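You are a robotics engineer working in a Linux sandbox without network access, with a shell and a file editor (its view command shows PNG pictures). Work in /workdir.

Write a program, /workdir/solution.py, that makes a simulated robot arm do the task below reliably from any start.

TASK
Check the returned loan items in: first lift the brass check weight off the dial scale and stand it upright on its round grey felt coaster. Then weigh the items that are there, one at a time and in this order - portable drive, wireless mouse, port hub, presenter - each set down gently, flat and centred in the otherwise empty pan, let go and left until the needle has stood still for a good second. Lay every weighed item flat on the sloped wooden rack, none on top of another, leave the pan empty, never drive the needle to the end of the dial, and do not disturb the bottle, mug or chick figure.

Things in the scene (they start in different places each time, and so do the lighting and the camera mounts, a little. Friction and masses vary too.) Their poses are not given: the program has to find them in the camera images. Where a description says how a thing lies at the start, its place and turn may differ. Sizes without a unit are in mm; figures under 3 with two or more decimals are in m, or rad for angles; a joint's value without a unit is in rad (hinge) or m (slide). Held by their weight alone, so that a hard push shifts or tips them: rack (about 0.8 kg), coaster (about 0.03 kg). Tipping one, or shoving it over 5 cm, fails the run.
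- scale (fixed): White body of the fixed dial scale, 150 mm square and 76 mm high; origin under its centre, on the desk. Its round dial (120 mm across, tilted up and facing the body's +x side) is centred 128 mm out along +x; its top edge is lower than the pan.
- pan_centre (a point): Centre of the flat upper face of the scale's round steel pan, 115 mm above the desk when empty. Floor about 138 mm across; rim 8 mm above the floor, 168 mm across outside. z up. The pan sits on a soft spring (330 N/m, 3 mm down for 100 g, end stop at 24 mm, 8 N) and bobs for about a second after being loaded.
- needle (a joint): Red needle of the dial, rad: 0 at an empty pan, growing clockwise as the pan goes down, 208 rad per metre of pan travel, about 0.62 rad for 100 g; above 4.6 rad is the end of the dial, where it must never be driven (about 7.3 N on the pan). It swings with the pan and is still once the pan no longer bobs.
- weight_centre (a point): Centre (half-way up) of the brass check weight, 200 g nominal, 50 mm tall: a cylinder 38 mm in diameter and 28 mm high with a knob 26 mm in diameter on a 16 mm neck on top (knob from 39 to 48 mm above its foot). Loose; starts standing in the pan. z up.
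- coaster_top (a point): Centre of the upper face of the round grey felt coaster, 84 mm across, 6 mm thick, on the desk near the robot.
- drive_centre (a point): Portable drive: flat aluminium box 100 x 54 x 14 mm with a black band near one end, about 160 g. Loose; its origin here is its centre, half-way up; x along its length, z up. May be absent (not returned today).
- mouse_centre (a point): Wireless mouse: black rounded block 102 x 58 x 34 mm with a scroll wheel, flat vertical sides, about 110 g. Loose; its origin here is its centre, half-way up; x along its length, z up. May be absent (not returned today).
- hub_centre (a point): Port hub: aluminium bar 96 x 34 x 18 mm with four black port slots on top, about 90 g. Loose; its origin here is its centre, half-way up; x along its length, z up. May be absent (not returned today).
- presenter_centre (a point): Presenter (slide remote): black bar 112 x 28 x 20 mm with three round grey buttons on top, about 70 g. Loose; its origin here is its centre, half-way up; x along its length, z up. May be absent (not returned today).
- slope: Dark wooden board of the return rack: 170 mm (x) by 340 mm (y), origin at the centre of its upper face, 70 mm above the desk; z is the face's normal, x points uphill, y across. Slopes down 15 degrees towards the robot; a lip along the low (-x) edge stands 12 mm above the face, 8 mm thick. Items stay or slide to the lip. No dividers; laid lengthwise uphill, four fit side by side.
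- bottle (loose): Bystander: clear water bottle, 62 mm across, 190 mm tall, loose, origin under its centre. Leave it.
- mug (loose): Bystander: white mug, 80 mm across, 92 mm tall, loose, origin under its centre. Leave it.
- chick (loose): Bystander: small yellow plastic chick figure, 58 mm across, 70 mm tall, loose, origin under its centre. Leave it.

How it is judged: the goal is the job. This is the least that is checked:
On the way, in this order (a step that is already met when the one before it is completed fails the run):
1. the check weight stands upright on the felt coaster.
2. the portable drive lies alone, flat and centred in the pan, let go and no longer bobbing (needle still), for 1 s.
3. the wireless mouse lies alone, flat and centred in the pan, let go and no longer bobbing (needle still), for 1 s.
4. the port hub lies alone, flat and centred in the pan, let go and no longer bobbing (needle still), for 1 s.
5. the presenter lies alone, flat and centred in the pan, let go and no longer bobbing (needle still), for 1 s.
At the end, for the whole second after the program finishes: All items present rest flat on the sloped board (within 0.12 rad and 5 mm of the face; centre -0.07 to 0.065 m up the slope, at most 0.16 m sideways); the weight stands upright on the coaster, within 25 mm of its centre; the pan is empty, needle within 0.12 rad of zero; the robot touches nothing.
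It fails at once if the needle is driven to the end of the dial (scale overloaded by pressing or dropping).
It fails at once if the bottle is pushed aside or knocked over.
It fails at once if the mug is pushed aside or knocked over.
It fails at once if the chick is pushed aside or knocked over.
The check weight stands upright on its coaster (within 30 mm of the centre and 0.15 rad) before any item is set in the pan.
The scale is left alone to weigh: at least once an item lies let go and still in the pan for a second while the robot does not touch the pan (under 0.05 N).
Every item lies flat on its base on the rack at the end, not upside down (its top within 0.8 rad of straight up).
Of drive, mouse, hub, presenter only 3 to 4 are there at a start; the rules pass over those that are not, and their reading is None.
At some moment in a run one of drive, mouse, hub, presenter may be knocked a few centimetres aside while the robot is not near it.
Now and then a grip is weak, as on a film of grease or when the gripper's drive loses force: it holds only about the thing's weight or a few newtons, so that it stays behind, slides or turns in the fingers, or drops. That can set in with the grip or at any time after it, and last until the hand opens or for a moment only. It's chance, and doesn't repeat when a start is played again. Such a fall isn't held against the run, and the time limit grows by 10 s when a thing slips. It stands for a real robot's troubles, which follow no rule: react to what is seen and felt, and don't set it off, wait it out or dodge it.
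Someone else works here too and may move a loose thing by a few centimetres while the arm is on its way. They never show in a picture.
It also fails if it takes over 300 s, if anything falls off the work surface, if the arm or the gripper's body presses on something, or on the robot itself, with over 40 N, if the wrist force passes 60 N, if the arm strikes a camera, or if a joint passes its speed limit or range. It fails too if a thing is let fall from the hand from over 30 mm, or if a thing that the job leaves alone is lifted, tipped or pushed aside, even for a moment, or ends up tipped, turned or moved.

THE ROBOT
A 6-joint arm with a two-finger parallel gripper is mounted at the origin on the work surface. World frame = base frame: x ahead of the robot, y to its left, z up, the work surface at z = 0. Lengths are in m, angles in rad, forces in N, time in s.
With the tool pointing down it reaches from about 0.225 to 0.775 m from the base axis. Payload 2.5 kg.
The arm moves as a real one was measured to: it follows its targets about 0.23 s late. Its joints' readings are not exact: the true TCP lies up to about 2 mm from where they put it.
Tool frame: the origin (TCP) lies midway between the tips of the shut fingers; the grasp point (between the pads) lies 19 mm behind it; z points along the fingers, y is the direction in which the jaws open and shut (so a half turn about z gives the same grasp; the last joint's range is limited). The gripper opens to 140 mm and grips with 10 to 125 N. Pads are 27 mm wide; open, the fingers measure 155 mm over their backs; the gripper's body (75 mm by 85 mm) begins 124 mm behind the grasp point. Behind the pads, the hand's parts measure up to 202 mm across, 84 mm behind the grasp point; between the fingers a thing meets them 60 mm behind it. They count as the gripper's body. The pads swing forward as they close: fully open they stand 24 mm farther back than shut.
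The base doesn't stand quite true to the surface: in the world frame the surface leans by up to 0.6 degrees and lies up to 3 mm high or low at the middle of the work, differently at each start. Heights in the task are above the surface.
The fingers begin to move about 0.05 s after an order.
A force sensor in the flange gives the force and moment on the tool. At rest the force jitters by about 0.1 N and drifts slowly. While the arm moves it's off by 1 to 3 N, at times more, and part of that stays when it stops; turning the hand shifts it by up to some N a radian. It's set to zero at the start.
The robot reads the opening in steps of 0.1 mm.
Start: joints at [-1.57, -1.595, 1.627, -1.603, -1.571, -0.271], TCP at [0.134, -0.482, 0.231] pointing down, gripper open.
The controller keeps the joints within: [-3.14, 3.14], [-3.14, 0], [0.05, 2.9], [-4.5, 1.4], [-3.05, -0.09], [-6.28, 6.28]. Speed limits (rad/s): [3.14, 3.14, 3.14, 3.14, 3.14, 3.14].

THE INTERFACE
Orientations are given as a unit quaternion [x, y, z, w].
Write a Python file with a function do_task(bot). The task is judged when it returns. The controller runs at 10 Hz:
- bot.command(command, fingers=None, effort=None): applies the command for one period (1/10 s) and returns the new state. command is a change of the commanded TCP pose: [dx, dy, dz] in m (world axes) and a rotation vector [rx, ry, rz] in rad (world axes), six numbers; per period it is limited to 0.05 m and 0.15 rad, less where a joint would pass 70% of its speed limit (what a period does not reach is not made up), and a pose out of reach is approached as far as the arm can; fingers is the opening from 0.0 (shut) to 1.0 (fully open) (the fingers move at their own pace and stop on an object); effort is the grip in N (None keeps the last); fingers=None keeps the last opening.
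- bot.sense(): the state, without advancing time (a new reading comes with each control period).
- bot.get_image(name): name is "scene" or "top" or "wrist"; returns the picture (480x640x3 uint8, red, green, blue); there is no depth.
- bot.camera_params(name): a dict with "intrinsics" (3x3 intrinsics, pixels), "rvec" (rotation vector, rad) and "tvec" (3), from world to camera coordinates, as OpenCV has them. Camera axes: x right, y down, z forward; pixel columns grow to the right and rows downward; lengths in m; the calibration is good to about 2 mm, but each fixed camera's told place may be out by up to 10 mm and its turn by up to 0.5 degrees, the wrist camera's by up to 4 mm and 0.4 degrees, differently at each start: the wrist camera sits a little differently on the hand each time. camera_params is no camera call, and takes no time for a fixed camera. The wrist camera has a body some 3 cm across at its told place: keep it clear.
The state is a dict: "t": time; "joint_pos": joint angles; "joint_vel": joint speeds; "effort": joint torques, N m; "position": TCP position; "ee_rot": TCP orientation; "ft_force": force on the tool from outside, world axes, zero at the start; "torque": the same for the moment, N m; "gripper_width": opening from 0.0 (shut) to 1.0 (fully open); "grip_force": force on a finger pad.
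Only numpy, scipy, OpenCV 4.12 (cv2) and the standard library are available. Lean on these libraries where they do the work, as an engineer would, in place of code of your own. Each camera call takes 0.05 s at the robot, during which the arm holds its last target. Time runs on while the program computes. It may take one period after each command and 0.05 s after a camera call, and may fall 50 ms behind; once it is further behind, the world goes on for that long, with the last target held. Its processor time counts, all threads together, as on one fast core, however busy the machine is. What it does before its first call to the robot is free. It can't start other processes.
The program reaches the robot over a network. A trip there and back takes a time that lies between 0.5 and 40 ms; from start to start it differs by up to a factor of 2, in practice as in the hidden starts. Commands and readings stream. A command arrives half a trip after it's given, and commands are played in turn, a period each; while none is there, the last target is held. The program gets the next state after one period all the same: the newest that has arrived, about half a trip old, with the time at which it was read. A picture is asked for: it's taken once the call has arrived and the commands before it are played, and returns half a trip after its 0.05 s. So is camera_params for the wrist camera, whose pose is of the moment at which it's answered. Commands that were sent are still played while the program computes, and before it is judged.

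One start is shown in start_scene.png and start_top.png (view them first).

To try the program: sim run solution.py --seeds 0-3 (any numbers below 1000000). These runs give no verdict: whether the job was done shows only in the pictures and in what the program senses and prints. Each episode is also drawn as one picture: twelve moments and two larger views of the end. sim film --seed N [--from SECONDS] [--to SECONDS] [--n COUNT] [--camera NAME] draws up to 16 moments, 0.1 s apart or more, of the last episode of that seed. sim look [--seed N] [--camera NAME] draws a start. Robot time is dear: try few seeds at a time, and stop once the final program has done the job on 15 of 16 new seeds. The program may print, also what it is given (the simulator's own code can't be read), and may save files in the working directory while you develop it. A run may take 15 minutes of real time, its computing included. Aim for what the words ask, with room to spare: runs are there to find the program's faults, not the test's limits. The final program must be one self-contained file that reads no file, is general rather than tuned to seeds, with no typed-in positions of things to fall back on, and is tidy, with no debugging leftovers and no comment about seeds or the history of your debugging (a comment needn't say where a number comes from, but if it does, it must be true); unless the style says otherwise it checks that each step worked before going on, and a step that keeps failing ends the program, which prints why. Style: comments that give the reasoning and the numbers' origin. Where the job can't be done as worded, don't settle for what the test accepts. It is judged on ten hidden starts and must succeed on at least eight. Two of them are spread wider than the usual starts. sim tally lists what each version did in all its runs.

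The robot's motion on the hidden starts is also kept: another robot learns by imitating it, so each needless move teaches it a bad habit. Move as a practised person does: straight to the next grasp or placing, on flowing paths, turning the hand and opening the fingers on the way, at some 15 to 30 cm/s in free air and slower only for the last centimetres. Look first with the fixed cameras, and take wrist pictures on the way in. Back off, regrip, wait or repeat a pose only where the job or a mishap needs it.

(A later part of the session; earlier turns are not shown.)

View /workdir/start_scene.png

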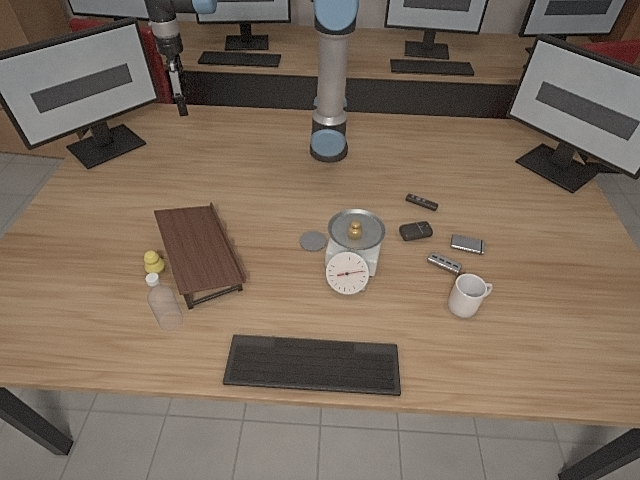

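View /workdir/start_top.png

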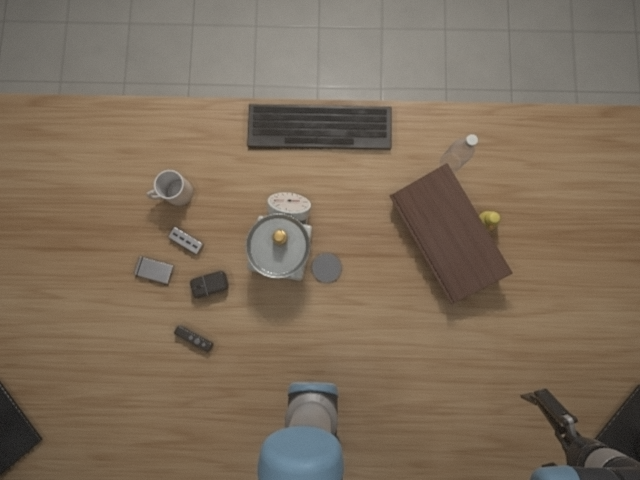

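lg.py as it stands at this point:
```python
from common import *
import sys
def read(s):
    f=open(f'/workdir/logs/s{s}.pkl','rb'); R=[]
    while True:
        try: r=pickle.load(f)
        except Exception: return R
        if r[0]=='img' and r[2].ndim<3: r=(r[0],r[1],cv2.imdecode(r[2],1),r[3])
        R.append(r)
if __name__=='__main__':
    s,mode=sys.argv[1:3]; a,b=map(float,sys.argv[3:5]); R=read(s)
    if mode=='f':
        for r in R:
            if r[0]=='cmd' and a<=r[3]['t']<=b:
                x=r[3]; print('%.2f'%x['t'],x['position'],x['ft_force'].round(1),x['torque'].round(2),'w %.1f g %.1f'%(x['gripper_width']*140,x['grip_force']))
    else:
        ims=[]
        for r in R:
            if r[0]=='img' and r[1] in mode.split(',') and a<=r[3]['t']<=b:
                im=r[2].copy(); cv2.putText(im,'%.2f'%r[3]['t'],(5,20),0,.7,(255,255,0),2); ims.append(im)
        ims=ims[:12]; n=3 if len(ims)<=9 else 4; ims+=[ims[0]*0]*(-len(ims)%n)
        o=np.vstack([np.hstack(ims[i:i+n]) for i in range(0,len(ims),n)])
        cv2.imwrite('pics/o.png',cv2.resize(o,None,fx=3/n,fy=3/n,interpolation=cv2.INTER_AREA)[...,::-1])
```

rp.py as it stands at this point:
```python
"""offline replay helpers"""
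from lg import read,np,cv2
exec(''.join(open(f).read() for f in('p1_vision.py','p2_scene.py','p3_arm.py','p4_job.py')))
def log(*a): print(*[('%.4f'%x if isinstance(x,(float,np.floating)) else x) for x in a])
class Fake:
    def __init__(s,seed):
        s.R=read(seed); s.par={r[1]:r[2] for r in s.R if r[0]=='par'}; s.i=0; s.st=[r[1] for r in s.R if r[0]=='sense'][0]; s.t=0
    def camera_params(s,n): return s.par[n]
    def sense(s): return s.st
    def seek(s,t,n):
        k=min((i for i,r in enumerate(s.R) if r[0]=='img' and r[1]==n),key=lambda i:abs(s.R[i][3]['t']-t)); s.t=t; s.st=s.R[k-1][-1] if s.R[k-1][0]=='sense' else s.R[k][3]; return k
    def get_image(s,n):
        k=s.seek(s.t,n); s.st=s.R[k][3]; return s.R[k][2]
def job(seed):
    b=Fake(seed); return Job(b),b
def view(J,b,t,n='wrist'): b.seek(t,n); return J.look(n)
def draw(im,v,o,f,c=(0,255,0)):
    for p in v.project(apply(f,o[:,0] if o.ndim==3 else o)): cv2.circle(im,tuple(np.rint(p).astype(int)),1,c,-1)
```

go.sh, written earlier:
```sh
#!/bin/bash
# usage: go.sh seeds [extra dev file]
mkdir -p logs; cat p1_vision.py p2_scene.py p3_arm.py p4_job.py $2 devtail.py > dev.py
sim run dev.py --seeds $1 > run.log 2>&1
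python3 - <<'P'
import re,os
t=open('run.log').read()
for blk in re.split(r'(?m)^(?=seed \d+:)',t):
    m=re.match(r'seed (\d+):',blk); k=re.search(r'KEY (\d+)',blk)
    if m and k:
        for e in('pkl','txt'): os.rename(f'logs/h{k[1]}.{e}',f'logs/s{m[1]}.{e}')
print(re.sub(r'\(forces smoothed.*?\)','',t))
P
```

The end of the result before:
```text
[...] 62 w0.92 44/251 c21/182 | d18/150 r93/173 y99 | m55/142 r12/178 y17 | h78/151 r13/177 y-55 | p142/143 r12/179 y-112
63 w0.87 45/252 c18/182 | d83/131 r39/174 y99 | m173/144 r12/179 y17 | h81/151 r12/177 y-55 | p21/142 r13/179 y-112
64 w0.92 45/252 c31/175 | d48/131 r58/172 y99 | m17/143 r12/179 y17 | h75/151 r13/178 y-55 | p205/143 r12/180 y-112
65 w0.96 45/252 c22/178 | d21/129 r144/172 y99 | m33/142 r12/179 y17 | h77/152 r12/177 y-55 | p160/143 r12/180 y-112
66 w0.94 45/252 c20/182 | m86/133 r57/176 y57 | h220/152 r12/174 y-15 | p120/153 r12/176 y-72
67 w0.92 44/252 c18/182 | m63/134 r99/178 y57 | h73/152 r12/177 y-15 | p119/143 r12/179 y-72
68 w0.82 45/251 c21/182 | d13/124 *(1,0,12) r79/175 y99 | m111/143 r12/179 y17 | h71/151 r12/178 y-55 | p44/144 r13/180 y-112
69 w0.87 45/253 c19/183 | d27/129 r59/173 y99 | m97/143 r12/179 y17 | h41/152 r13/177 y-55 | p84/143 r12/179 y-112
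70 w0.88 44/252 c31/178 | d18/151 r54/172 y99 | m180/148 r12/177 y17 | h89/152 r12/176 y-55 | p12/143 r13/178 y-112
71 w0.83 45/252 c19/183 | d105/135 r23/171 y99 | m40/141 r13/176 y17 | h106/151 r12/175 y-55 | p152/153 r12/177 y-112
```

```bash
cd /workdir && ./go.sh 24,30,40,48,68,54 | cut -c1-220
```

```text
seed 24: ran (56.28 s, 1.68 s of it while the program computed)
  peaks : {'wrist_N': 4.57, 'joint_speed': 0.26}; upsets: ['coaster was moved 35 mm at 5.3 s', 'hub knocked at 40.1 s']
  printed:
    KEY 17521194
    the weight slipped in the fingers
    mouse: 115 g
    hub: 103 g
    presenter: 80 g
    All items are weighed and on the rack.
seed 30: ran (53.93 s, 1.69 s of it while the program computed)
  peaks : {'wrist_N': 10.48, 'joint_speed': 0.26}
  printed:
    KEY 17420098
    mouse: 133 g
    hub: 87 g
    the grip on the hub is weak
    the grip on the hub is weak
    presenter: 61 g
    All items are weighed and on the rack.
seed 40: ran (60.96 s, 1.89 s of it while the program computed)
  peaks : {'wrist_N': 35.74, 'joint_speed': 0.39}; upsets: ['hub knocked at 20.8 s']
  printed:
    KEY 17554358
    mouse: 95 g
    hub: 107 g
    presenter: 70 g
    All items are weighed and on the rack.
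seed 48: ran (75.47 s, 1.13 s of it while the program computed)
  peaks : {'wrist_N': 6.01, 'joint_speed': 0.35}; upsets: ['coaster was moved 16 mm at 3.2 s']
  printed:
    KEY 17630310
    drive: 154 g
    mouse: 135 g
    hub: 96 g
    presenter: 89 g
    All items are weighed and on the rack.
seed 68: ran (72.33 s, 0.82 s of it while the program computed)
  peaks : {'wrist_N': 45.33, 'joint_speed': 0.43}; upsets: ['coaster was moved 26 mm at 3.8 s', 'presenter knocked at 30.9 s']
  printed:
    KEY 17676356
    drive: 135 g
    mouse: 93 g
    hub: 110 g
    presenter: 67 g
    All items are weighed and on the rack.
seed 54: ran (57.44 s, 0.58 s of it while the program computed)
  peaks : {'wrist_N': 7.21, 'joint_speed': 0.37}; upsets: ['coaster was moved 30 mm at 3.8 s', 'drive knocked at 28.8 s']
  printed:
    KEY 17962560
    the weight is not standing on its coaster
    drive: 150 g
    mouse: 130 g
    presenter: 60 g
    All items are weighed and on the rack.
seed 24 drawn, picture: /workdir/pics/film_87_24.png
seed 30 drawn, picture: /workdir/pics/film_87_30.png
seed 40 drawn, picture: /workdir/pics/film_87_40.png
seed 48 drawn, picture: /workdir/pics/film_87_48.png
seed 54 drawn, picture: /workdir/pics/film_87_54.png
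seed 68 drawn, picture: /workdir/pics/film_87_68.png
6 run
```

```bash
cd /workdir && cat > pk.py <<'E'
from lg import *
for s in sys.argv[1:]:
    C=[r[3] for r in read(s) if r[0]=='cmd']; print(s,[(round(c['t'],1),c['ft_force'].round().tolist()) for c in C if np.linalg.norm(c['ft_force'])>8])
E
python3 pk.py 40 68 30; sed -n 1,45p logs/s68.txt | cut -c1-170; sed -n 1,42p logs/s40.txt | cut -c1-170;  sed -n 10,52p logs/s54.txt | cut -c1-170
```

```text
40 [(5.6, [10.0, 3.0, -2.0]), (8.2, [-4.0, 2.0, 14.0]), (15.9, [-8.0, 3.0, 25.0]), (16.1, [-11.0, 4.0, 36.0]), (16.1, [-5.0, 2.0, 17.0]), (34.1, [0.0, -3.0, 13.0]), (43.4, [-2.0, 5.0, 9.0]), (43.5, [-3.0, 3.0, 10.0]), (48.2, [-1.0, -2.0, 10.0]), (57.5, [-2.0, 5.0, 11.0]), (57.6, [-3.0, 6.0, 15.0])]
68 [(25.7, [-3.0, 4.0, 17.0]), (25.8, [-3.0, 5.0, 21.0]), (25.9, [1.0, 0.0, 8.0]), (39.6, [-3.0, 10.0, 37.0]), (39.7, [-5.0, 12.0, 45.0]), (39.8, [1.0, 1.0, 18.0])]
30 [(20.5, [-4.0, 3.0, 8.0]), (20.6, [-3.0, 3.0, 10.0])]
  0.07 mount [ 0.0005  0.0009 -0.0035] 0.9869
  0.29 weight fixed [(np.float64(0.83), 'base')] [-0.0059 -0.0081]
  0.29 rack fixed [ 0.0013 -0.0016] 0.0443 0.6300 0.8163
  0.86 survey [1.1  1.09 1.03 1.01 0.56 0.56 0.45 0.4  0.39]
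  0.86 cap 0.2428
  0.86 route 0.0000 0.0000 0.1400 0.0600
  3.42 pan [ 0.5774 -0.0829  0.111 ] 0.5234 0.4546
  3.42 height pan 0.0018 0.0000
  3.42 weight  [(np.float64(0.9), 'base')] [0.     0.0065]
  3.42 aim 0.1282 [-0.0131 -0.0012  0.0015] 0.0000 0.0446 None
  3.79 pan [ 0.5757 -0.0836  0.1101] 0.5852 0.5405
  3.79 height pan 0.0010 0.0015
  3.79 weight  [(np.float64(0.93), 'base')] [-0.0004 -0.0002]
  3.79 aim 0.0722 [-0.0021 -0.0009 -0.0002] 0.0000 0.0446 None
  4.99 grip weight 0.0369 16.3372 [ 0.5695 -0.0854  0.1186]
  4.99 route 0.0300 0.0700 0.1200 0.0420
  6.26 coaster [0.5501 0.1028 0.0011] 0.3698 0.0000
  6.26 aim 0.1370 [0. 0. 0.] 0.0000 0.0565 None
  6.72 coaster [0.5501 0.102  0.0022] 0.5292 1.0000
  6.72 aim 0.0566 [ 0.008  0.028 -0.   ] 0.0000 0.0382 None
  6.72 route 0.0000 0.0000 0.0350 0.0300
  8.08 zero -0.0157
  8.08 route 0.0580 0.0980 0.1400 0.0320
  8.84 coaster [0.5505 0.1026 0.0024] 0.8937 1.0000
  8.84 weight  [(np.float64(0.94), 'base')] [0.0002 0.    ]
  9.50 see drive desk  [0.0006 0.0025] 0.0017 0.9998 1.0000
  9.50 height drive 0.0058 0.0010
  9.50 aim 0.1329 [0.0001 0.0026 0.0021] 0.0017 0.0131 (1, 0.0, 0.012)
  9.96 see drive desk  [-0.0005 -0.0009] -0.0025 1.0000 1.0000
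  9.96 height drive 0.0057 0.0031
  9.96 aim 0.0601 [-0.0003 -0.001   0.0008] -0.0025 0.0127 (1, 0.0, 0.012)
 11.06 grip drive 0.0992 14.9364 [ 0.625   0.2591 -0.0019]
 11.06 route 0.0800 0.1600 0.0700 0.0300
 14.16 route 0.0220 0.0620 0.0557 0.0320
 15.72 see drive desk  [0.0002 0.0007] -0.0002 0.9368 0.9167
 15.72 height drive 0.0006 0.0021
 15.72 aim 0.1174 [ 0.      0.0007 -0.0004] -0.0002 0.0611 (0, np.float64(0.0), 0.012)
 15.99 see drive desk  [ 0.     -0.0004] -0.0014 0.9892 1.0000
 15.99 height drive -0.0007 0.0017
 15.99 aim 0.0712 [ 0.0001 -0.0004 -0.0005] -0.0014 0.0615 (0, np.float64(0.0), 0.012)
 17.39 grip drive 0.0532 13.6022 [0.3825 0.0778 0.0036]
 17.39 route 0.0440 0.1000 0.0900 0.0490
 18.86 hold drive [(0.84, 0, np.float64(-0.0))]
 18.86 aim 0.1060 [0. 0. 0.] 0.0000 0.0150 None
 19.52 needle -0.0006 0.0391 0.0169 -2.1568
  0.14 mount [-0.002   0.0012  0.0017] 1.0000
  0.43 weight fixed [(np.float64(0.84), 'base')] [-0.0025  0.007 ]
  0.43 rack fixed [0.0077 0.0001] 0.0321 0.8189 0.9736
  0.92 survey [1.1  1.05 1.02 0.52 0.48 0.48]
  0.92 cap 0.2449
  0.92 route 0.0000 0.0000 0.1400 0.0600
  3.78 pan [0.5279 0.112  0.1116] 0.6707 0.5901
  3.78 height pan 0.0027 0.0000
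  3.83 weight  [(np.float64(0.78), 'base')] [ 0.0016 -0.004 ]
  3.83 aim 0.1334 [0.0158 0.0089 0.0023] 0.0000 0.0444 None
  3.83 route 0.0000 0.0000 0.0900 0.0600
  4.50 pan [0.5268 0.1112 0.1097] 0.6587 0.6435
  4.50 height pan 0.0008 0.0022
  4.50 weight  [(np.float64(0.89), 'base')] [ 0.0001 -0.0009]
  4.50 aim 0.0649 [-0.001  -0.0017 -0.0007] 0.0000 0.0444 None
  5.70 grip weight 0.0368 16.2692 [0.526  0.1132 0.1187]
  5.70 route 0.0300 0.0700 0.1200 0.0420
  6.97 coaster [ 0.5451 -0.0534  0.0017] 0.9843 1.0000
  6.97 height coaster 0.0017 0.0014
  6.97 aim 0.1380 [ 0.002  -0.006   0.0001] 0.0000 0.0544 None
  7.43 coaster [ 0.5446 -0.0524  0.0014] 0.7110 1.0000
  7.43 aim 0.0578 [ 0.    -0.002 -0.   ] 0.0000 0.0558 None
  8.13 CONTACT 0.0016 [-1.1069  0.6053  3.5749]
  8.70 zero 0.0064
  8.70 route 0.0820 0.1380 0.1400 0.0520
  9.54 coaster [ 0.5447 -0.0519  0.0053] 0.8611 0.9978
  9.54 weight  [(np.float64(0.93), 'base')] [0.0008 0.0028]
 10.91 see mouse desk  [0.0045 0.0022] -0.0058 0.9975 1.0000
 10.91 aim 0.1192 [0.005  0.0001 0.    ] -0.0058 0.0324 (1, 0.0, 0.012)
 11.25 see mouse desk  [-0.0003 -0.0011] 0.0086 0.9961 1.0000
 11.25 aim 0.0738 [-0.0007 -0.0008  0.    ] 0.0086 0.0321 (1, 0.0, 0.012)
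 12.45 grip mouse 0.1014 15.6600 [0.6742 0.2322 0.0005]
 12.45 route 0.0920 0.1800 0.1300 0.0660
 15.95 CONTACT 0.0015 [-7.5034  3.1557 25.0137]
 16.45 route 0.0420 0.0820 0.0776 0.0520
 18.12 see mouse desk  [-0.0002  0.0014] 0.0095 0.9801 1.0000
 18.12 aim 0.1190 [0.0005 0.0013 0.    ] 0.0095 0.0254 (0, np.float64(0.0), 0.012)
 18.43 see mouse desk  [-0.0001  0.0003] -0.0111 0.9832 1.0000
 18.43 aim 0.0733 [0.0001 0.0003 0.    ] -0.0111 0.0250 (0, np.float64(0.0), 0.012)
 19.93 grip mouse 0.0575 13.9269 [ 0.3893 -0.0377  0.0083]
 19.93 route 0.0440 0.1000 0.0900 0.0490
 21.26 hold mouse [(0.49, 0, np.float64(0.0)), (0.36, -0.25, np.float64(-0.014)), (0.29, 0.25, np.float64(-0.004)), (0.33, -0.5, np.float64(-0.01)), (0.27, 0.5, np.float6
  3.15 aim 0.1330 [-0.0025  0.0086  0.0002] 0.0000 0.0445 None
  3.61 pan [ 0.4957 -0.0539  0.1089] 0.5357 0.5847
  3.61 height pan -0.0002 0.0002
  3.61 weight  [(np.float64(0.89), 'base')] [-0.0008  0.0002]
  3.61 aim 0.0608 [-0.0034 -0.0013 -0.0002] 0.0000 0.0445 None
  4.71 grip weight 0.0365 16.6549 [ 0.5184 -0.0581  0.1173]
  4.71 route 0.0300 0.0700 0.1600 0.0660
  6.08 coaster [ 0.5075  0.0533 -0.0005] 0.4437 0.9375
  6.08 aim 0.1253 [0. 0. 0.] 0.0000 0.0223 None
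  6.43 coaster [0.5071 0.0525 0.0018] 0.4493 0.9435
  6.43 aim 0.0584 [0. 0. 0.] 0.0000 0.0223 None
  7.13 CONTACT 0.0019 [-1.9821 -0.0744  5.3367]
  7.70 zero -0.0024
  7.70 route 0.0580 0.0980 0.1400 0.0320
  8.47 coaster [0.5069 0.0539 0.0037] 0.4813 0.8926
  8.47 weight  [(np.float64(0.92), 'base')] [0.0017 0.0016]
  8.47 PRINT the weight is not standing on its coaster
  8.77 route 0.0000 0.0000 0.0924 0.0600
  8.93 weight  [(np.float64(0.91), 'base')] [ 0.0005 -0.0027]
  8.93 aim 0.0957 [ 0.0005 -0.0027  0.    ] 0.0000 0.0287 None
  9.60 weight  [(np.float64(0.88), 'base')] [-0.0006  0.0004]
  9.60 aim 0.0672 [-0.0006  0.0004  0.    ] 0.0000 0.0293 None
 10.80 grip weight 0.0368 15.7331 [0.5244 0.074  0.0143]
 10.80 route 0.0200 0.0600 0.1988 0.1140
 11.46 coaster [0.5071 0.0528 0.0029] 0.4476 0.9844
 11.46 aim 0.0549 [0. 0. 0.] 0.0000 0.0166 None
 13.62 zero 0.0012
 13.62 route 0.0580 0.0980 0.1400 0.0320
 14.39 coaster [0.507  0.0541 0.0037] 0.5500 0.9565
 14.39 weight  [(np.float64(0.64), 'base')] [0.0008 0.0055]
 15.66 see drive desk  [-0.0008  0.0059] 0.0021 1.0000 1.0000
 15.66 height drive 0.0030 0.0000
 15.66 aim 0.1176 [0.0052 0.0028 0.0016] 0.0021 0.0587 (0, np.float64(0.0), 0.012)
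 15.93 see drive desk  [ 0.0012 -0.0003] 0.0005 1.0000 1.0000
 15.93 height drive 0.0017 0.0017
 15.93 aim 0.0721 [ 0.0002 -0.0012  0.    ] 0.0005 0.0585 (0, np.float64(0.0), 0.012)
 17.12 grip drive 0.0532 13.9277 [0.4246 0.3823 0.0041]
 17.12 route 0.0200 0.0600 0.0700 0.0370
 19.08 hold drive [(0.83, 0, np.float64(0.0))]
 19.08 aim 0.1113 [0. 0. 0.] 0.0000 0.0150 None
 19.65 needle 0.0009 0.0371 0.0172 -1.0002
 19.82 needle 0.0019 0.0238 0.0112 -1.0554
 19.98 needle 0.0015 0.0151 0.0052 -1.7517
```

```bash
cd /workdir && python3 lg.py 68 f 38.6 40.4; sed -n 46,100p logs/s68.txt | grep -v needle| cut -c1-170; grep -v needle logs/s40.txt | sed -n '42,200p' | cut -c1-150; python3 lg.py 54 wrist 5 15
```

View /workdir/pics/o.png

```text
38.66 [ 0.4078 -0.3253  0.1468] [ 0.4 -0.3 -2. ] [0.41 0.24 0.01] w 57.2 g 19.0
38.76 [ 0.3933 -0.3457  0.1392] [ 0.  -0.2  0.1] [ 0.38  0.3  -0.02] w 57.2 g 19.0
38.92 [ 0.3747 -0.371   0.1251] [ 0.1 -1.2 -0.9] [ 0.4   0.34 -0.02] w 57.2 g 19.0
39.02 [ 0.368  -0.38    0.1176] [-0.5  1.3 -1.6] [ 0.43  0.3  -0.02] w 57.2 g 19.0
39.12 [ 0.363  -0.3861  0.1085] [0.1 0.7 0.2] [ 0.44  0.32 -0.02] w 57.2 g 19.0
39.23 [ 0.3597 -0.3896  0.0989] [ 0.8 -0.  -1.5] [ 0.47  0.32 -0.01] w 57.2 g 19.0
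39.33 [ 0.358  -0.3912  0.0901] [-0.2  1.1 -0.5] [ 0.5   0.3  -0.01] w 57.2 g 19.0
39.42 [ 0.3571 -0.3919  0.0827] [-0.4  1.2 -1.8] [ 0.5   0.29 -0.01] w 57.2 g 19.0
39.52 [ 0.3568 -0.3922  0.0772] [ 0.9  0.1 -1.4] [0.51 0.29 0.01] w 57.2 g 19.0
39.62 [ 0.3576 -0.394   0.0761] [-3.1  9.8 37.4] [ 0.73 -0.01 -0.04] w 57.2 g 22.5
39.73 [ 0.358  -0.3949  0.0754] [-5.  11.9 44.7] [ 0.54  0.13 -0.08] w 57.2 g 23.4
39.83 [ 0.3581 -0.3949  0.0757] [ 0.7  0.7 18.1] [-0.85 -0.64  0.04] w 57.2 g 21.0
39.92 [ 0.3577 -0.3943  0.0758] [0.2 0.6 4.4] [ 0.    0.04 -0.  ] w 57.2 g 19.9
40.02 [ 0.3575 -0.3939  0.0758] [ 0.4  0.8 -0.1] [0.47 0.26 0.  ] w 65.1 g 0.0
40.12 [ 0.3575 -0.394   0.0762] [ 0.7  0.4 -0. ] [ 0.45  0.24 -0.  ] w 69.3 g 0.0
40.28 [ 0.3576 -0.394   0.0765] [ 0.3  0.4 -0.7] [0.46 0.25 0.01] w 69.3 g 0.0
40.38 [ 0.3575 -0.394   0.0779] [ 0.2  0.3 -0.8] [0.46 0.25 0.01] w 69.3 g 0.0
 20.32 touch drive 0.0022
 21.15 see drive pan  [-0.0015 -0.0001] 0.0019 0.9417 1.0000
 21.37 rack fixed [-0.0005 -0.0006] 0.0071 0.5441 0.9991
 21.37 see mouse desk fixed [ 0.0001 -0.0003] 0.0068 0.9592 1.0000
 21.37 see hub desk fixed [-0.0004  0.0002] 0.0032 0.9845 1.0000
 21.37 see presenter desk fixed [-0.0005 -0.0003] -0.0031 0.8567 1.0000
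 22.83 weigh drive [0.8499 0.8305 0.8255 0.84   0.8353 0.8338 0.8333 0.8337 0.8324 0.8341 0.8339 0.8329 0.833 ]
 22.83 PRINT drive: 135 g
 23.13 grip drive 0.0530 18.6591 [ 0.5757 -0.0836  0.1138]
 23.13 route 0.0300 0.0700 0.0700 0.0250
 24.80 hold drive [(0.85, 0, np.float64(0.0))]
 24.80 rack  [ 0.0013 -0.0045] 0.0344 0.3997 0.6304
 24.80 aim 0.0963 [0. 0. 0.] 0.0000 0.0793 0.0990
 25.70 CONTACT 0.0026 [-2.6158  4.1527 16.8982]
 26.27 see mouse desk fixed [0. 0.] 0.0023 0.9505 1.0000
 26.27 see hub desk fixed [-0.0004  0.0001] 0.0016 0.9997 1.0000
 26.27 see presenter desk fixed [-0.0004 -0.0005] -0.0035 0.8608 1.0000
 26.27 route 0.0220 0.0620 0.1400 0.0520
 26.83 see drive rack  [-0.0126  0.0025] -0.0023 0.7837 0.9583
 29.10 see mouse desk  [-0.0057  0.0027] 0.0011 1.0000 1.0000
 29.10 aim 0.1316 [ 0.0003  0.0063 -0.    ] 0.0011 0.1086 (0, np.float64(0.0), 0.012)
 29.47 see mouse desk  [ 0.0008 -0.0005] -0.0026 1.0000 1.0000
 29.47 aim 0.0745 [-0.0002 -0.0009  0.    ] -0.0026 0.1094 (0, np.float64(0.0), 0.012)
 30.67 grip mouse 0.0575 13.8267 [0.3499 0.2528 0.007 ]
 30.67 route 0.0320 0.0800 0.0700 0.0370
 32.52 hold mouse [(0.78, 0, np.float64(-0.0))]
 32.52 aim 0.1155 [0. 0. 0.] 0.0000 0.0150 None
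 33.90 touch mouse 0.0009
 34.70 see mouse pan  [ 0.0005 -0.0004] 0.0056 0.9419 1.0000
 34.92 rack fixed [ 0.0003 -0.0003] 0.0015 0.5442 0.9999
 34.92 see hub desk fixed [-0.0004  0.0001] 0.0036 0.9856 1.0000
 34.92 see presenter desk fixed [ 0.0448 -0.0005] 0.0003 0.8561 1.0000
 36.56 weigh mouse [0.5966 0.5869 0.5796 0.5775 0.5777 0.5759 0.5777 0.5762 0.5789 0.5775 0.5778 0.5782 0.5774 0.5774]
 36.56 PRINT mouse: 93 g
 36.86 grip mouse 0.0573 19.2311 [ 0.5757 -0.0836  0.1201]
 36.86 route 0.0300 0.0700 0.0700 0.0250
 38.83 hold mouse [(0.78, 0, np.float64(0.0))]
 38.83 rack  [-0.001 -0.002] 0.0016 0.4958 0.9191
 38.83 aim 0.0906 [-0.0023 -0.0001  0.    ] 0.0016 0.0128 0.0197
 39.62 CONTACT 0.0064 [-3.1203  9.7629 37.4305]
 40.18 see hub desk fixed [-0.0004  0.0001] 0.0019 0.9999 1.0000
 40.18 see presenter desk fixed [-0.0001 -0.0003] -0.0052 0.8594 1.0000
 40.18 route 0.0420 0.0820 0.1400 0.0360
 40.84 see mouse rack  [-0.0029  0.0008] 0.0019 0.9059 1.0000
 21.26 hold mouse [(0.49, 0, np.float64(0.0)), (0.36, -0.25, np.float64(-0.014)), (0.29, 0.25, np.float64(-0.004)), (0.33, -0.5, np.float64(-0.01)), (
 21.26 aim 0.1114 [0. 0. 0.] 0.0000 0.0150 None
 23.19 touch mouse -0.0015
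 24.14 see mouse pan  [ 0.0014 -0.0002] -0.0039 0.7148 0.9583
 24.37 rack fixed [-0.0016  0.001 ] 0.0034 0.9359 1.0000
 24.43 see hub desk fixed [-0.0075 -0.01  ] -1.0472 0.2688 0.4583
 25.77 weigh mouse [0.5956 0.5901 0.5862 0.5898 0.5895 0.5885 0.5891 0.589  0.5872 0.5888 0.5889]
 25.77 PRINT mouse: 95 g
 26.07 grip mouse 0.0573 19.7534 [0.5268 0.1112 0.1185]
 26.07 route 0.0300 0.0700 0.0700 0.0250
 28.34 hold mouse [(0.49, 0, np.float64(0.0)), (0.3, -0.25, np.float64(-0.014)), (0.23, 0.25, np.float64(-0.004)), (0.21, -0.5, np.float64(-0.01)), (0
 28.34 rack  [ 0.0071 -0.005 ] 0.0041 0.6220 0.9960
 28.34 aim 0.0928 [-0.0012 -0.0084  0.    ] 0.0041 0.1249 0.0570
 29.61 see hub desk fixed [-0.0349 -0.053 ] -0.0035 0.9619 1.0000
 29.61 see presenter desk fixed [-0.0003 -0.0001] 0.0016 0.9154 1.0000
 29.61 route 0.0420 0.0820 0.1400 0.0360
 30.34 see mouse rack  [-0.0021  0.0013] -0.0318 0.6969 1.0000
 32.76 see hub desk  [ 0.0001 -0.0034] 0.0080 0.7963 0.6250
 32.76 height hub 0.0023 0.0012
 32.76 aim 0.1213 [ 0.0031 -0.0014  0.0003] 0.0080 0.0556 (0, np.float64(0.0), 0.012)
 33.02 see hub desk  [-0.0005  0.0013] 0.0029 1.0000 1.0000
 33.02 height hub -0.0011 0.0014
 33.02 aim 0.0708 [-0.0013  0.0001 -0.0005] 0.0029 0.0558 (0, np.float64(0.0), 0.012)
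 34.23 grip hub 0.0333 13.8889 [0.4912 0.297  0.0056]
 34.23 route 0.0560 0.1200 0.0900 0.0490
 35.49 hold hub [(0.73, 0, np.float64(0.0))]
 35.49 aim 0.1046 [0. 0. 0.] 0.0000 0.0150 None
 36.99 touch hub 0.0002
 37.95 see hub pan  [-0.0002  0.0001] -0.0024 0.9585 0.9167
 38.18 rack fixed [-0.0088  0.0062] -0.0007 0.9330 1.0000
 38.24 see mouse rack fixed [0.0113 0.0031] -0.0330 0.5886 1.0000
 39.58 weigh hub [0.6677 0.6627 0.6606 0.6616 0.6595 0.6658 0.6654 0.6668 0.6653 0.6641 0.6625 0.6659 0.6646]
 39.58 PRINT hub: 107 g
 39.88 grip hub 0.0331 17.7490 [0.5268 0.1112 0.1182]
 39.88 route 0.0300 0.0700 0.0700 0.0250
 42.33 hold hub [(0.75, 0, np.float64(-0.0))]
 42.33 rack  [0.0002 0.0001] 0.0020 0.7213 0.9510
 42.40 see mouse rack  [-0.0022  0.0027] 0.0345 0.4812 0.5417
 42.40 aim 0.0932 [ 0.0002 -0.0002  0.    ] 0.0020 0.0102 -0.0137
 43.40 CONTACT 0.0009 [-2.0637  4.639   8.6144]
 44.02 see presenter desk fixed [-0.0002 -0.0001] -0.0003 0.9184 1.0000
 44.02 route 0.0260 0.0660 0.1400 0.0380
 44.63 see hub rack  [-0.0115  0.0029] -0.0094 0.7239 0.7917
 46.80 see presenter desk  [-0.     -0.0013] 0.0008 0.6667 0.5833
 46.80 aim 0.1189 [ 0.0012 -0.0005  0.    ] 0.0008 0.0070 (0, np.float64(0.0), 0.008)
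 47.07 see presenter desk  [-0.0013  0.0005] -0.0005 0.9021 0.8750
 47.07 aim 0.0730 [-0.001 -0.001 -0.   ] -0.0005 0.0074 (0, np.float64(0.0), 0.008)
 48.27 grip presenter 0.0273 14.2109 [0.3908 0.2027 0.007 ]
 48.27 route 0.0560 0.1200 0.0900 0.0490
 49.43 hold presenter [(0.54, 0, np.float64(-0.0)), (0.34, -0.25, np.float64(0.002)), (0.44, 0.25, np.float64(0.002)), (0.35, -0.5, np.float64(0.01)),
 49.43 aim 0.1064 [0. 0. 0.] 0.0000 0.0150 None
 51.20 touch presenter -0.0001
 52.03 see presenter pan  [0.0009 0.0001] -0.0062 0.7576 0.8750
 52.27 rack fixed [-0.0087  0.0061] -0.0016 0.9272 1.0000
 52.27 see mouse rack fixed [ 0.0157 -0.0038] 0.0174 0.5744 1.0000
 52.27 see hub rack fixed [-0.0078  0.0012] 0.0033 0.9989 1.0000
 53.73 weigh presenter [0.4622 0.4344 0.4275 0.4338 0.433  0.4315 0.432  0.4327 0.435  0.436  0.4339 0.434  0.4353 0.4367]
 53.73 PRINT presenter: 70 g
 54.03 grip presenter 0.0270 17.5352 [0.5268 0.1112 0.1193]
 54.03 route 0.0300 0.0700 0.0700 0.0250
 56.50 hold presenter [(0.51, 0, np.float64(0.0)), (0.3, -0.25, np.float64(0.0)), (0.35, 0.25, np.float64(0.0)), (0.22, -0.5, np.float64(0.0)), (0.36,
 56.50 rack  [0.0006 0.    ] -0.0026 0.6235 0.9377
 56.50 see mouse rack  [-0.0149  0.0053] -0.0257 0.6063 0.7083
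 56.50 aim 0.0974 [ 0.0003 -0.0003  0.    ] -0.0026 0.0127 -0.0677
 57.50 CONTACT 0.0014 [-2.3302  4.6447 11.092 ]
 59.46 see presenter rack  [-0.0003  0.0022] -0.0096 0.7405 0.7083
 59.58 see mouse rack fixed [ 0.0145 -0.0073] -0.0058 0.6487 1.0000
 59.58 coaster [ 0.5426 -0.0469  0.0014] 0.7352 1.0000
 59.58 weight fixed [(np.float64(0.78), 'base')] [-0.0019  0.0026]
 59.65 PRINT All items are weighed and on the rack.
```

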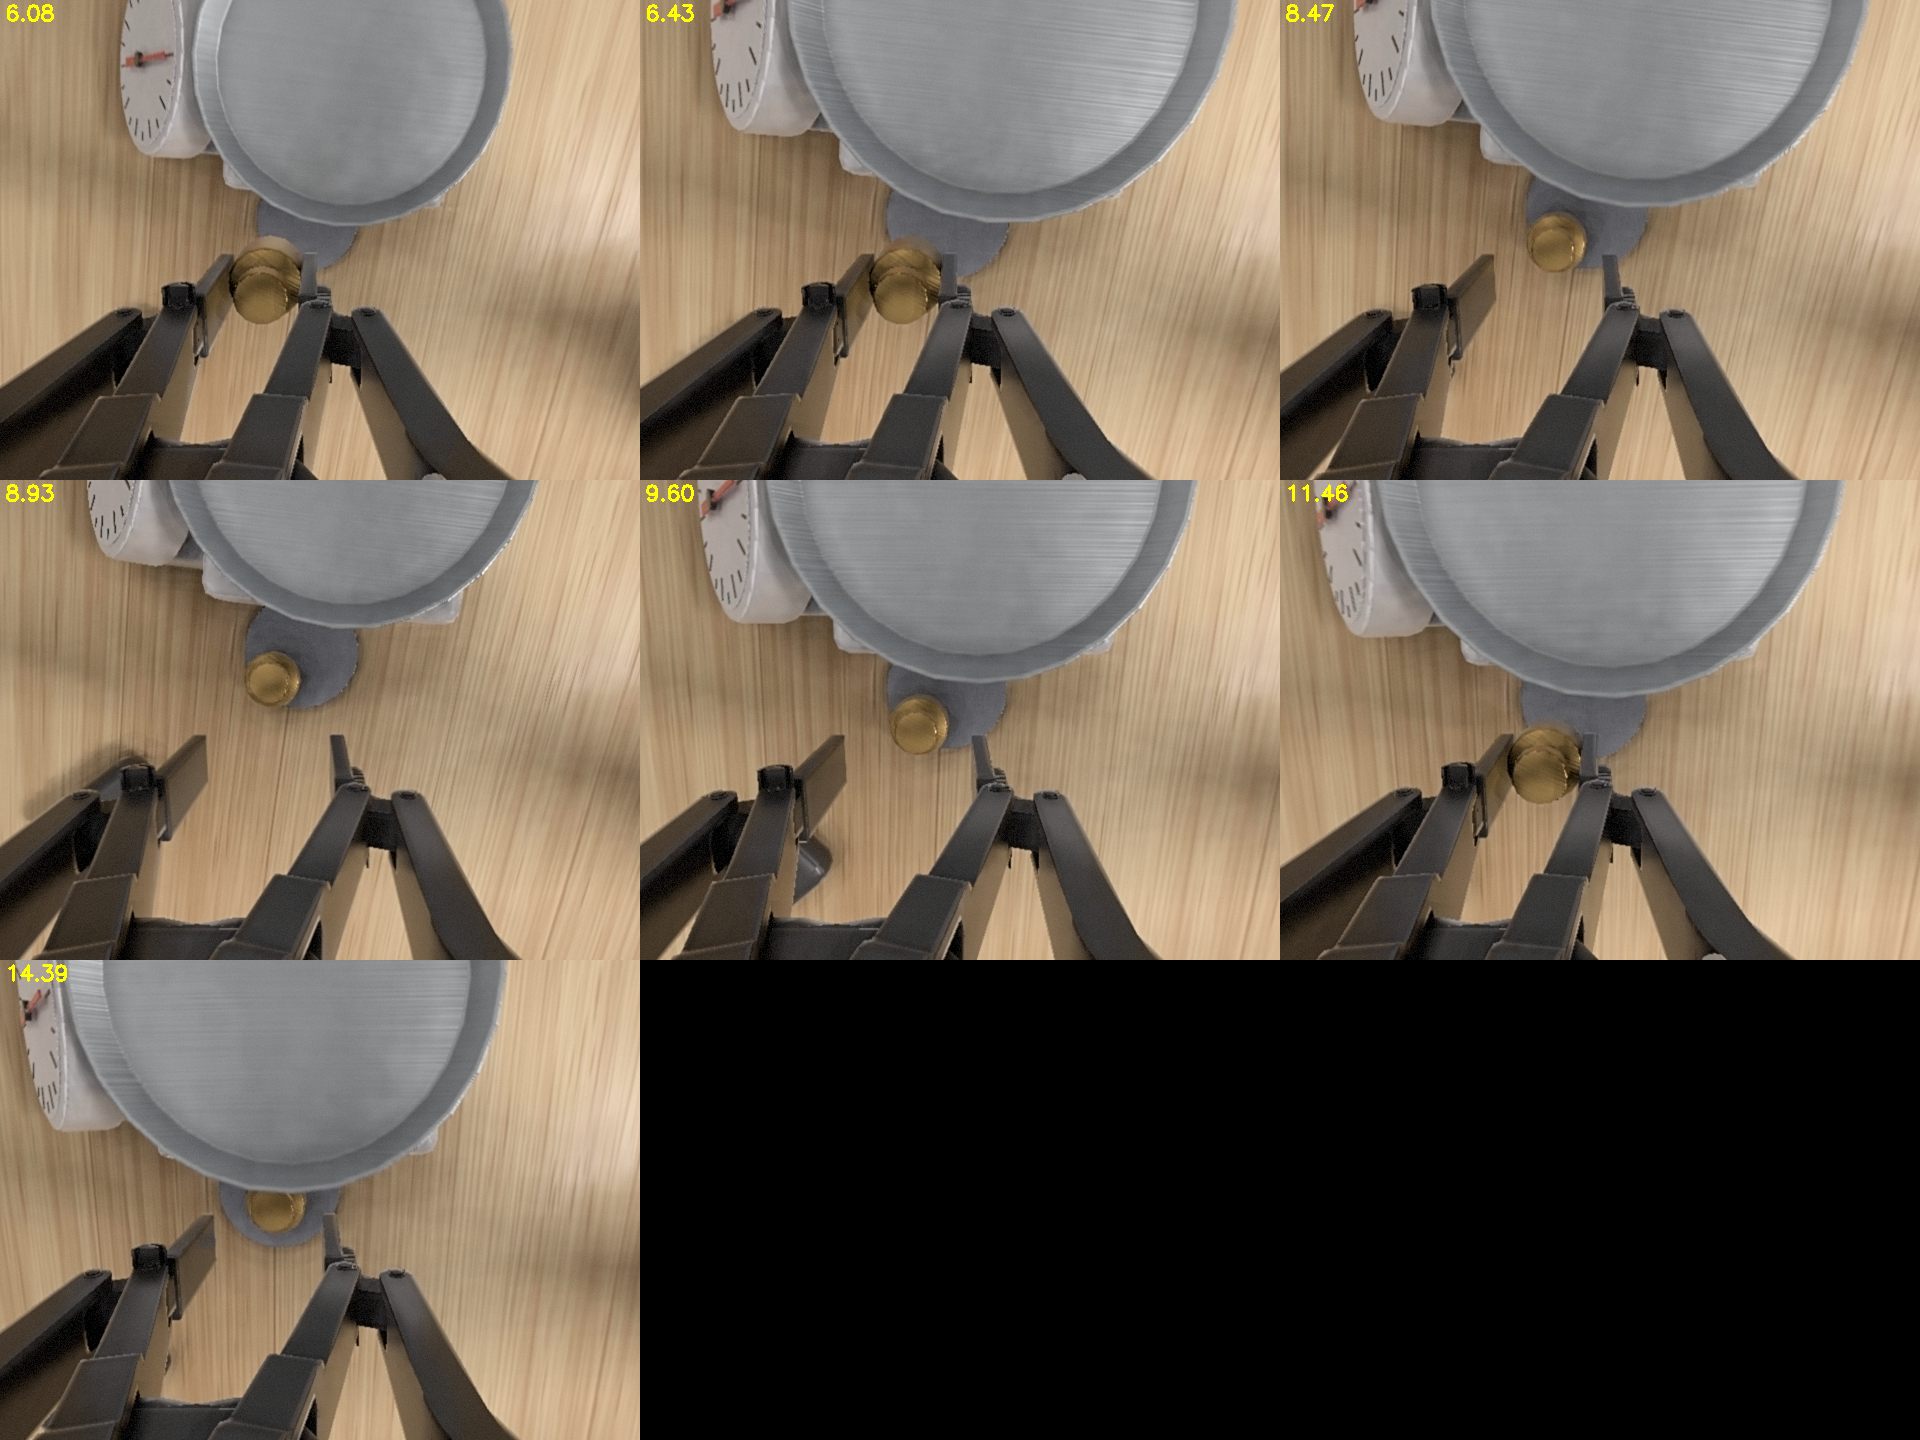

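```bash
cd /workdir && cat > evr.py <<'E'
from rp import *
import rp
rp.log=lambda *a:None
for seed in [20,21,22,23,24,25,26,27,28,29,30,31,40,48,54,68]:
    J,b=job(seed); S=J.scene; C=[r[3] for r in b.R if r[0]=='cmd']; T=np.array([c['t'] for c in C]); out=[]
    F=np.array([c['ft_force'][2] for c in C]); 
    L=[l.split() for l in open(f'logs/s{seed}.txt')]; name=None
    for w in L:
        t=float(w[0])
        if t<1.2: continue
        if w[1]=='pan': J.look_at(J.weight,view(J,b,t))
        if w[1]=='grip':
            name=w[2]; z=float(' '.join(w).split('[')[1].strip(' ]').split()[2]); grip=z
        if w[1]=='weigh': ang=float(w[-1].strip(']'))
        if w[1]=='touch': S.things[w[2]].on=None
        if w[1]=='rack' and 'fixed' not in w:
            v=view(J,b,t); 
            # mask the held item and those on the rack roughly
            it=S.things[name]; J.held=it; it.on='hand'; it.frame=J.pictured@pose(z=-swing(it.size[1])+max(.0045,.28*it.size[2]))@DOWN
            ok=S.see_rack(v); vv=v.without(S.solids(but=('rack',)))
            level=pose(*S.rack[:3,3],yaw_of(S.rack)); tilt=inv(level)@S.rack
            r=[]
            for layer in (None,vv.not_desk):
                f,sh=fit(vv,carried(tilt,S.rack_outline(vv)),level,(.005,.005,.005,0,0,.03),(7,4,3),layer); r.append((f@tilt,sh))
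            # touch-down
            k=np.where((T>t)&(T<t+2.2))[0]; k=k[:np.argmax([C[i]['gripper_width']>C[k[0]]['gripper_width']+.02 for i in k])+1]
            hit=[i for i in k if F[i]>np.median(F[k[:5]])+4]; i=hit[0] if hit else k[-1]
            under=apply(Arm.tool_in(C[i]),[0,0,-swing(it.size[1])+max(.0045,.28*it.size[2])])
            out.append('%s%s'%(name[0],'*%.0f'%F[k].max() if hit else '')+' '+'/'.join('%.1f(%.1f)'%(1000*apply(inv(f),under)[2],sh) for f,sh in r)+' |')
            it.on=None; J.held=None
    print(seed,*out)
E
python3 evr.py; python3 lg.py 68 f 30.4 32
```

```text
20 m 3.2(1.0)/9.0(1.0) | h 1.6(1.0)/4.2(0.9) | p 1.8(1.0)/4.3(0.9) |
30.47 [0.3497 0.2527 0.0071] [ 0.8  0.3 -0.3] [ 0.02 -0.    0.01] w 74.1 g 0.0
30.57 [0.3499 0.2527 0.007 ] [2.6 1.3 1.5] [ 0.13 -0.44  0.  ] w 57.5 g 13.3
30.67 [0.3499 0.2528 0.007 ] [-0.5  0.   5. ] [-0.15  0.5  -0.  ] w 57.5 g 13.8
30.77 [0.3499 0.2528 0.0071] [0.9 0.3 1.3] [ 0.04 -0.01  0.  ] w 57.5 g 13.5
30.87 [0.3496 0.2527 0.008 ] [ 0.3  1.1 -2.1] [ 0.01  0.   -0.01] w 57.5 g 13.3
30.97 [0.3495 0.2526 0.0124] [ 0.6 -0.2 -2.6] [ 0.02 -0.01  0.  ] w 57.5 g 13.3
31.07 [0.3498 0.2526 0.0218] [ 0.6 -0.2 -1.8] [0.05 0.01 0.01] w 57.5 g 13.3
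31.17 [0.3509 0.2514 0.0353] [ 0.   0.9 -2. ] [0.11 0.05 0.  ] w 57.5 g 13.3
31.27 [0.3543 0.247  0.0504] [ 0.3  0.1 -1.6] [0.15 0.09 0.01] w 57.5 g 13.3
31.37 [0.3612 0.2373 0.0657] [-0.3  0.5 -2. ] [0.13 0.08 0.  ] w 57.5 g 13.3
31.47 [0.3714 0.2227 0.0802] [-1.2  0.9 -0.7] [ 0.09  0.04 -0.01] w 57.5 g 13.3
31.57 [0.3838 0.2047 0.0929] [-0.3 -0.4 -1.2] [0.06 0.02 0.  ] w 57.5 g 13.3
31.67 [0.3975 0.1846 0.1038] [ 0.5  0.6 -0.6] [ 0.04  0.01 -0.01] w 57.5 g 13.3
31.77 [0.4118 0.1633 0.113 ] [ 0.1 -0.  -1.1] [ 0.02  0.01 -0.01] w 57.5 g 13.3
31.87 [0.4265 0.1415 0.1213] [-0.4  0.7 -1. ] [ 0.02 -0.   -0.  ] w 57.5 g 13.3
31.97 [0.4414 0.1193 0.129 ] [ 0.8 -0.1 -1.1] [ 0.02 -0.    0.  ] w 57.5 g 13.3
Traceback (most recent call last):
  File "/workdir/evr.py", line 14, in <module>
    if w[1]=='weigh': ang=float(w[-1].strip(']'))
                          ~~~~~^^^^^^^^^^^^^^^^^^
ValueError: could not convert string to float: ''
```

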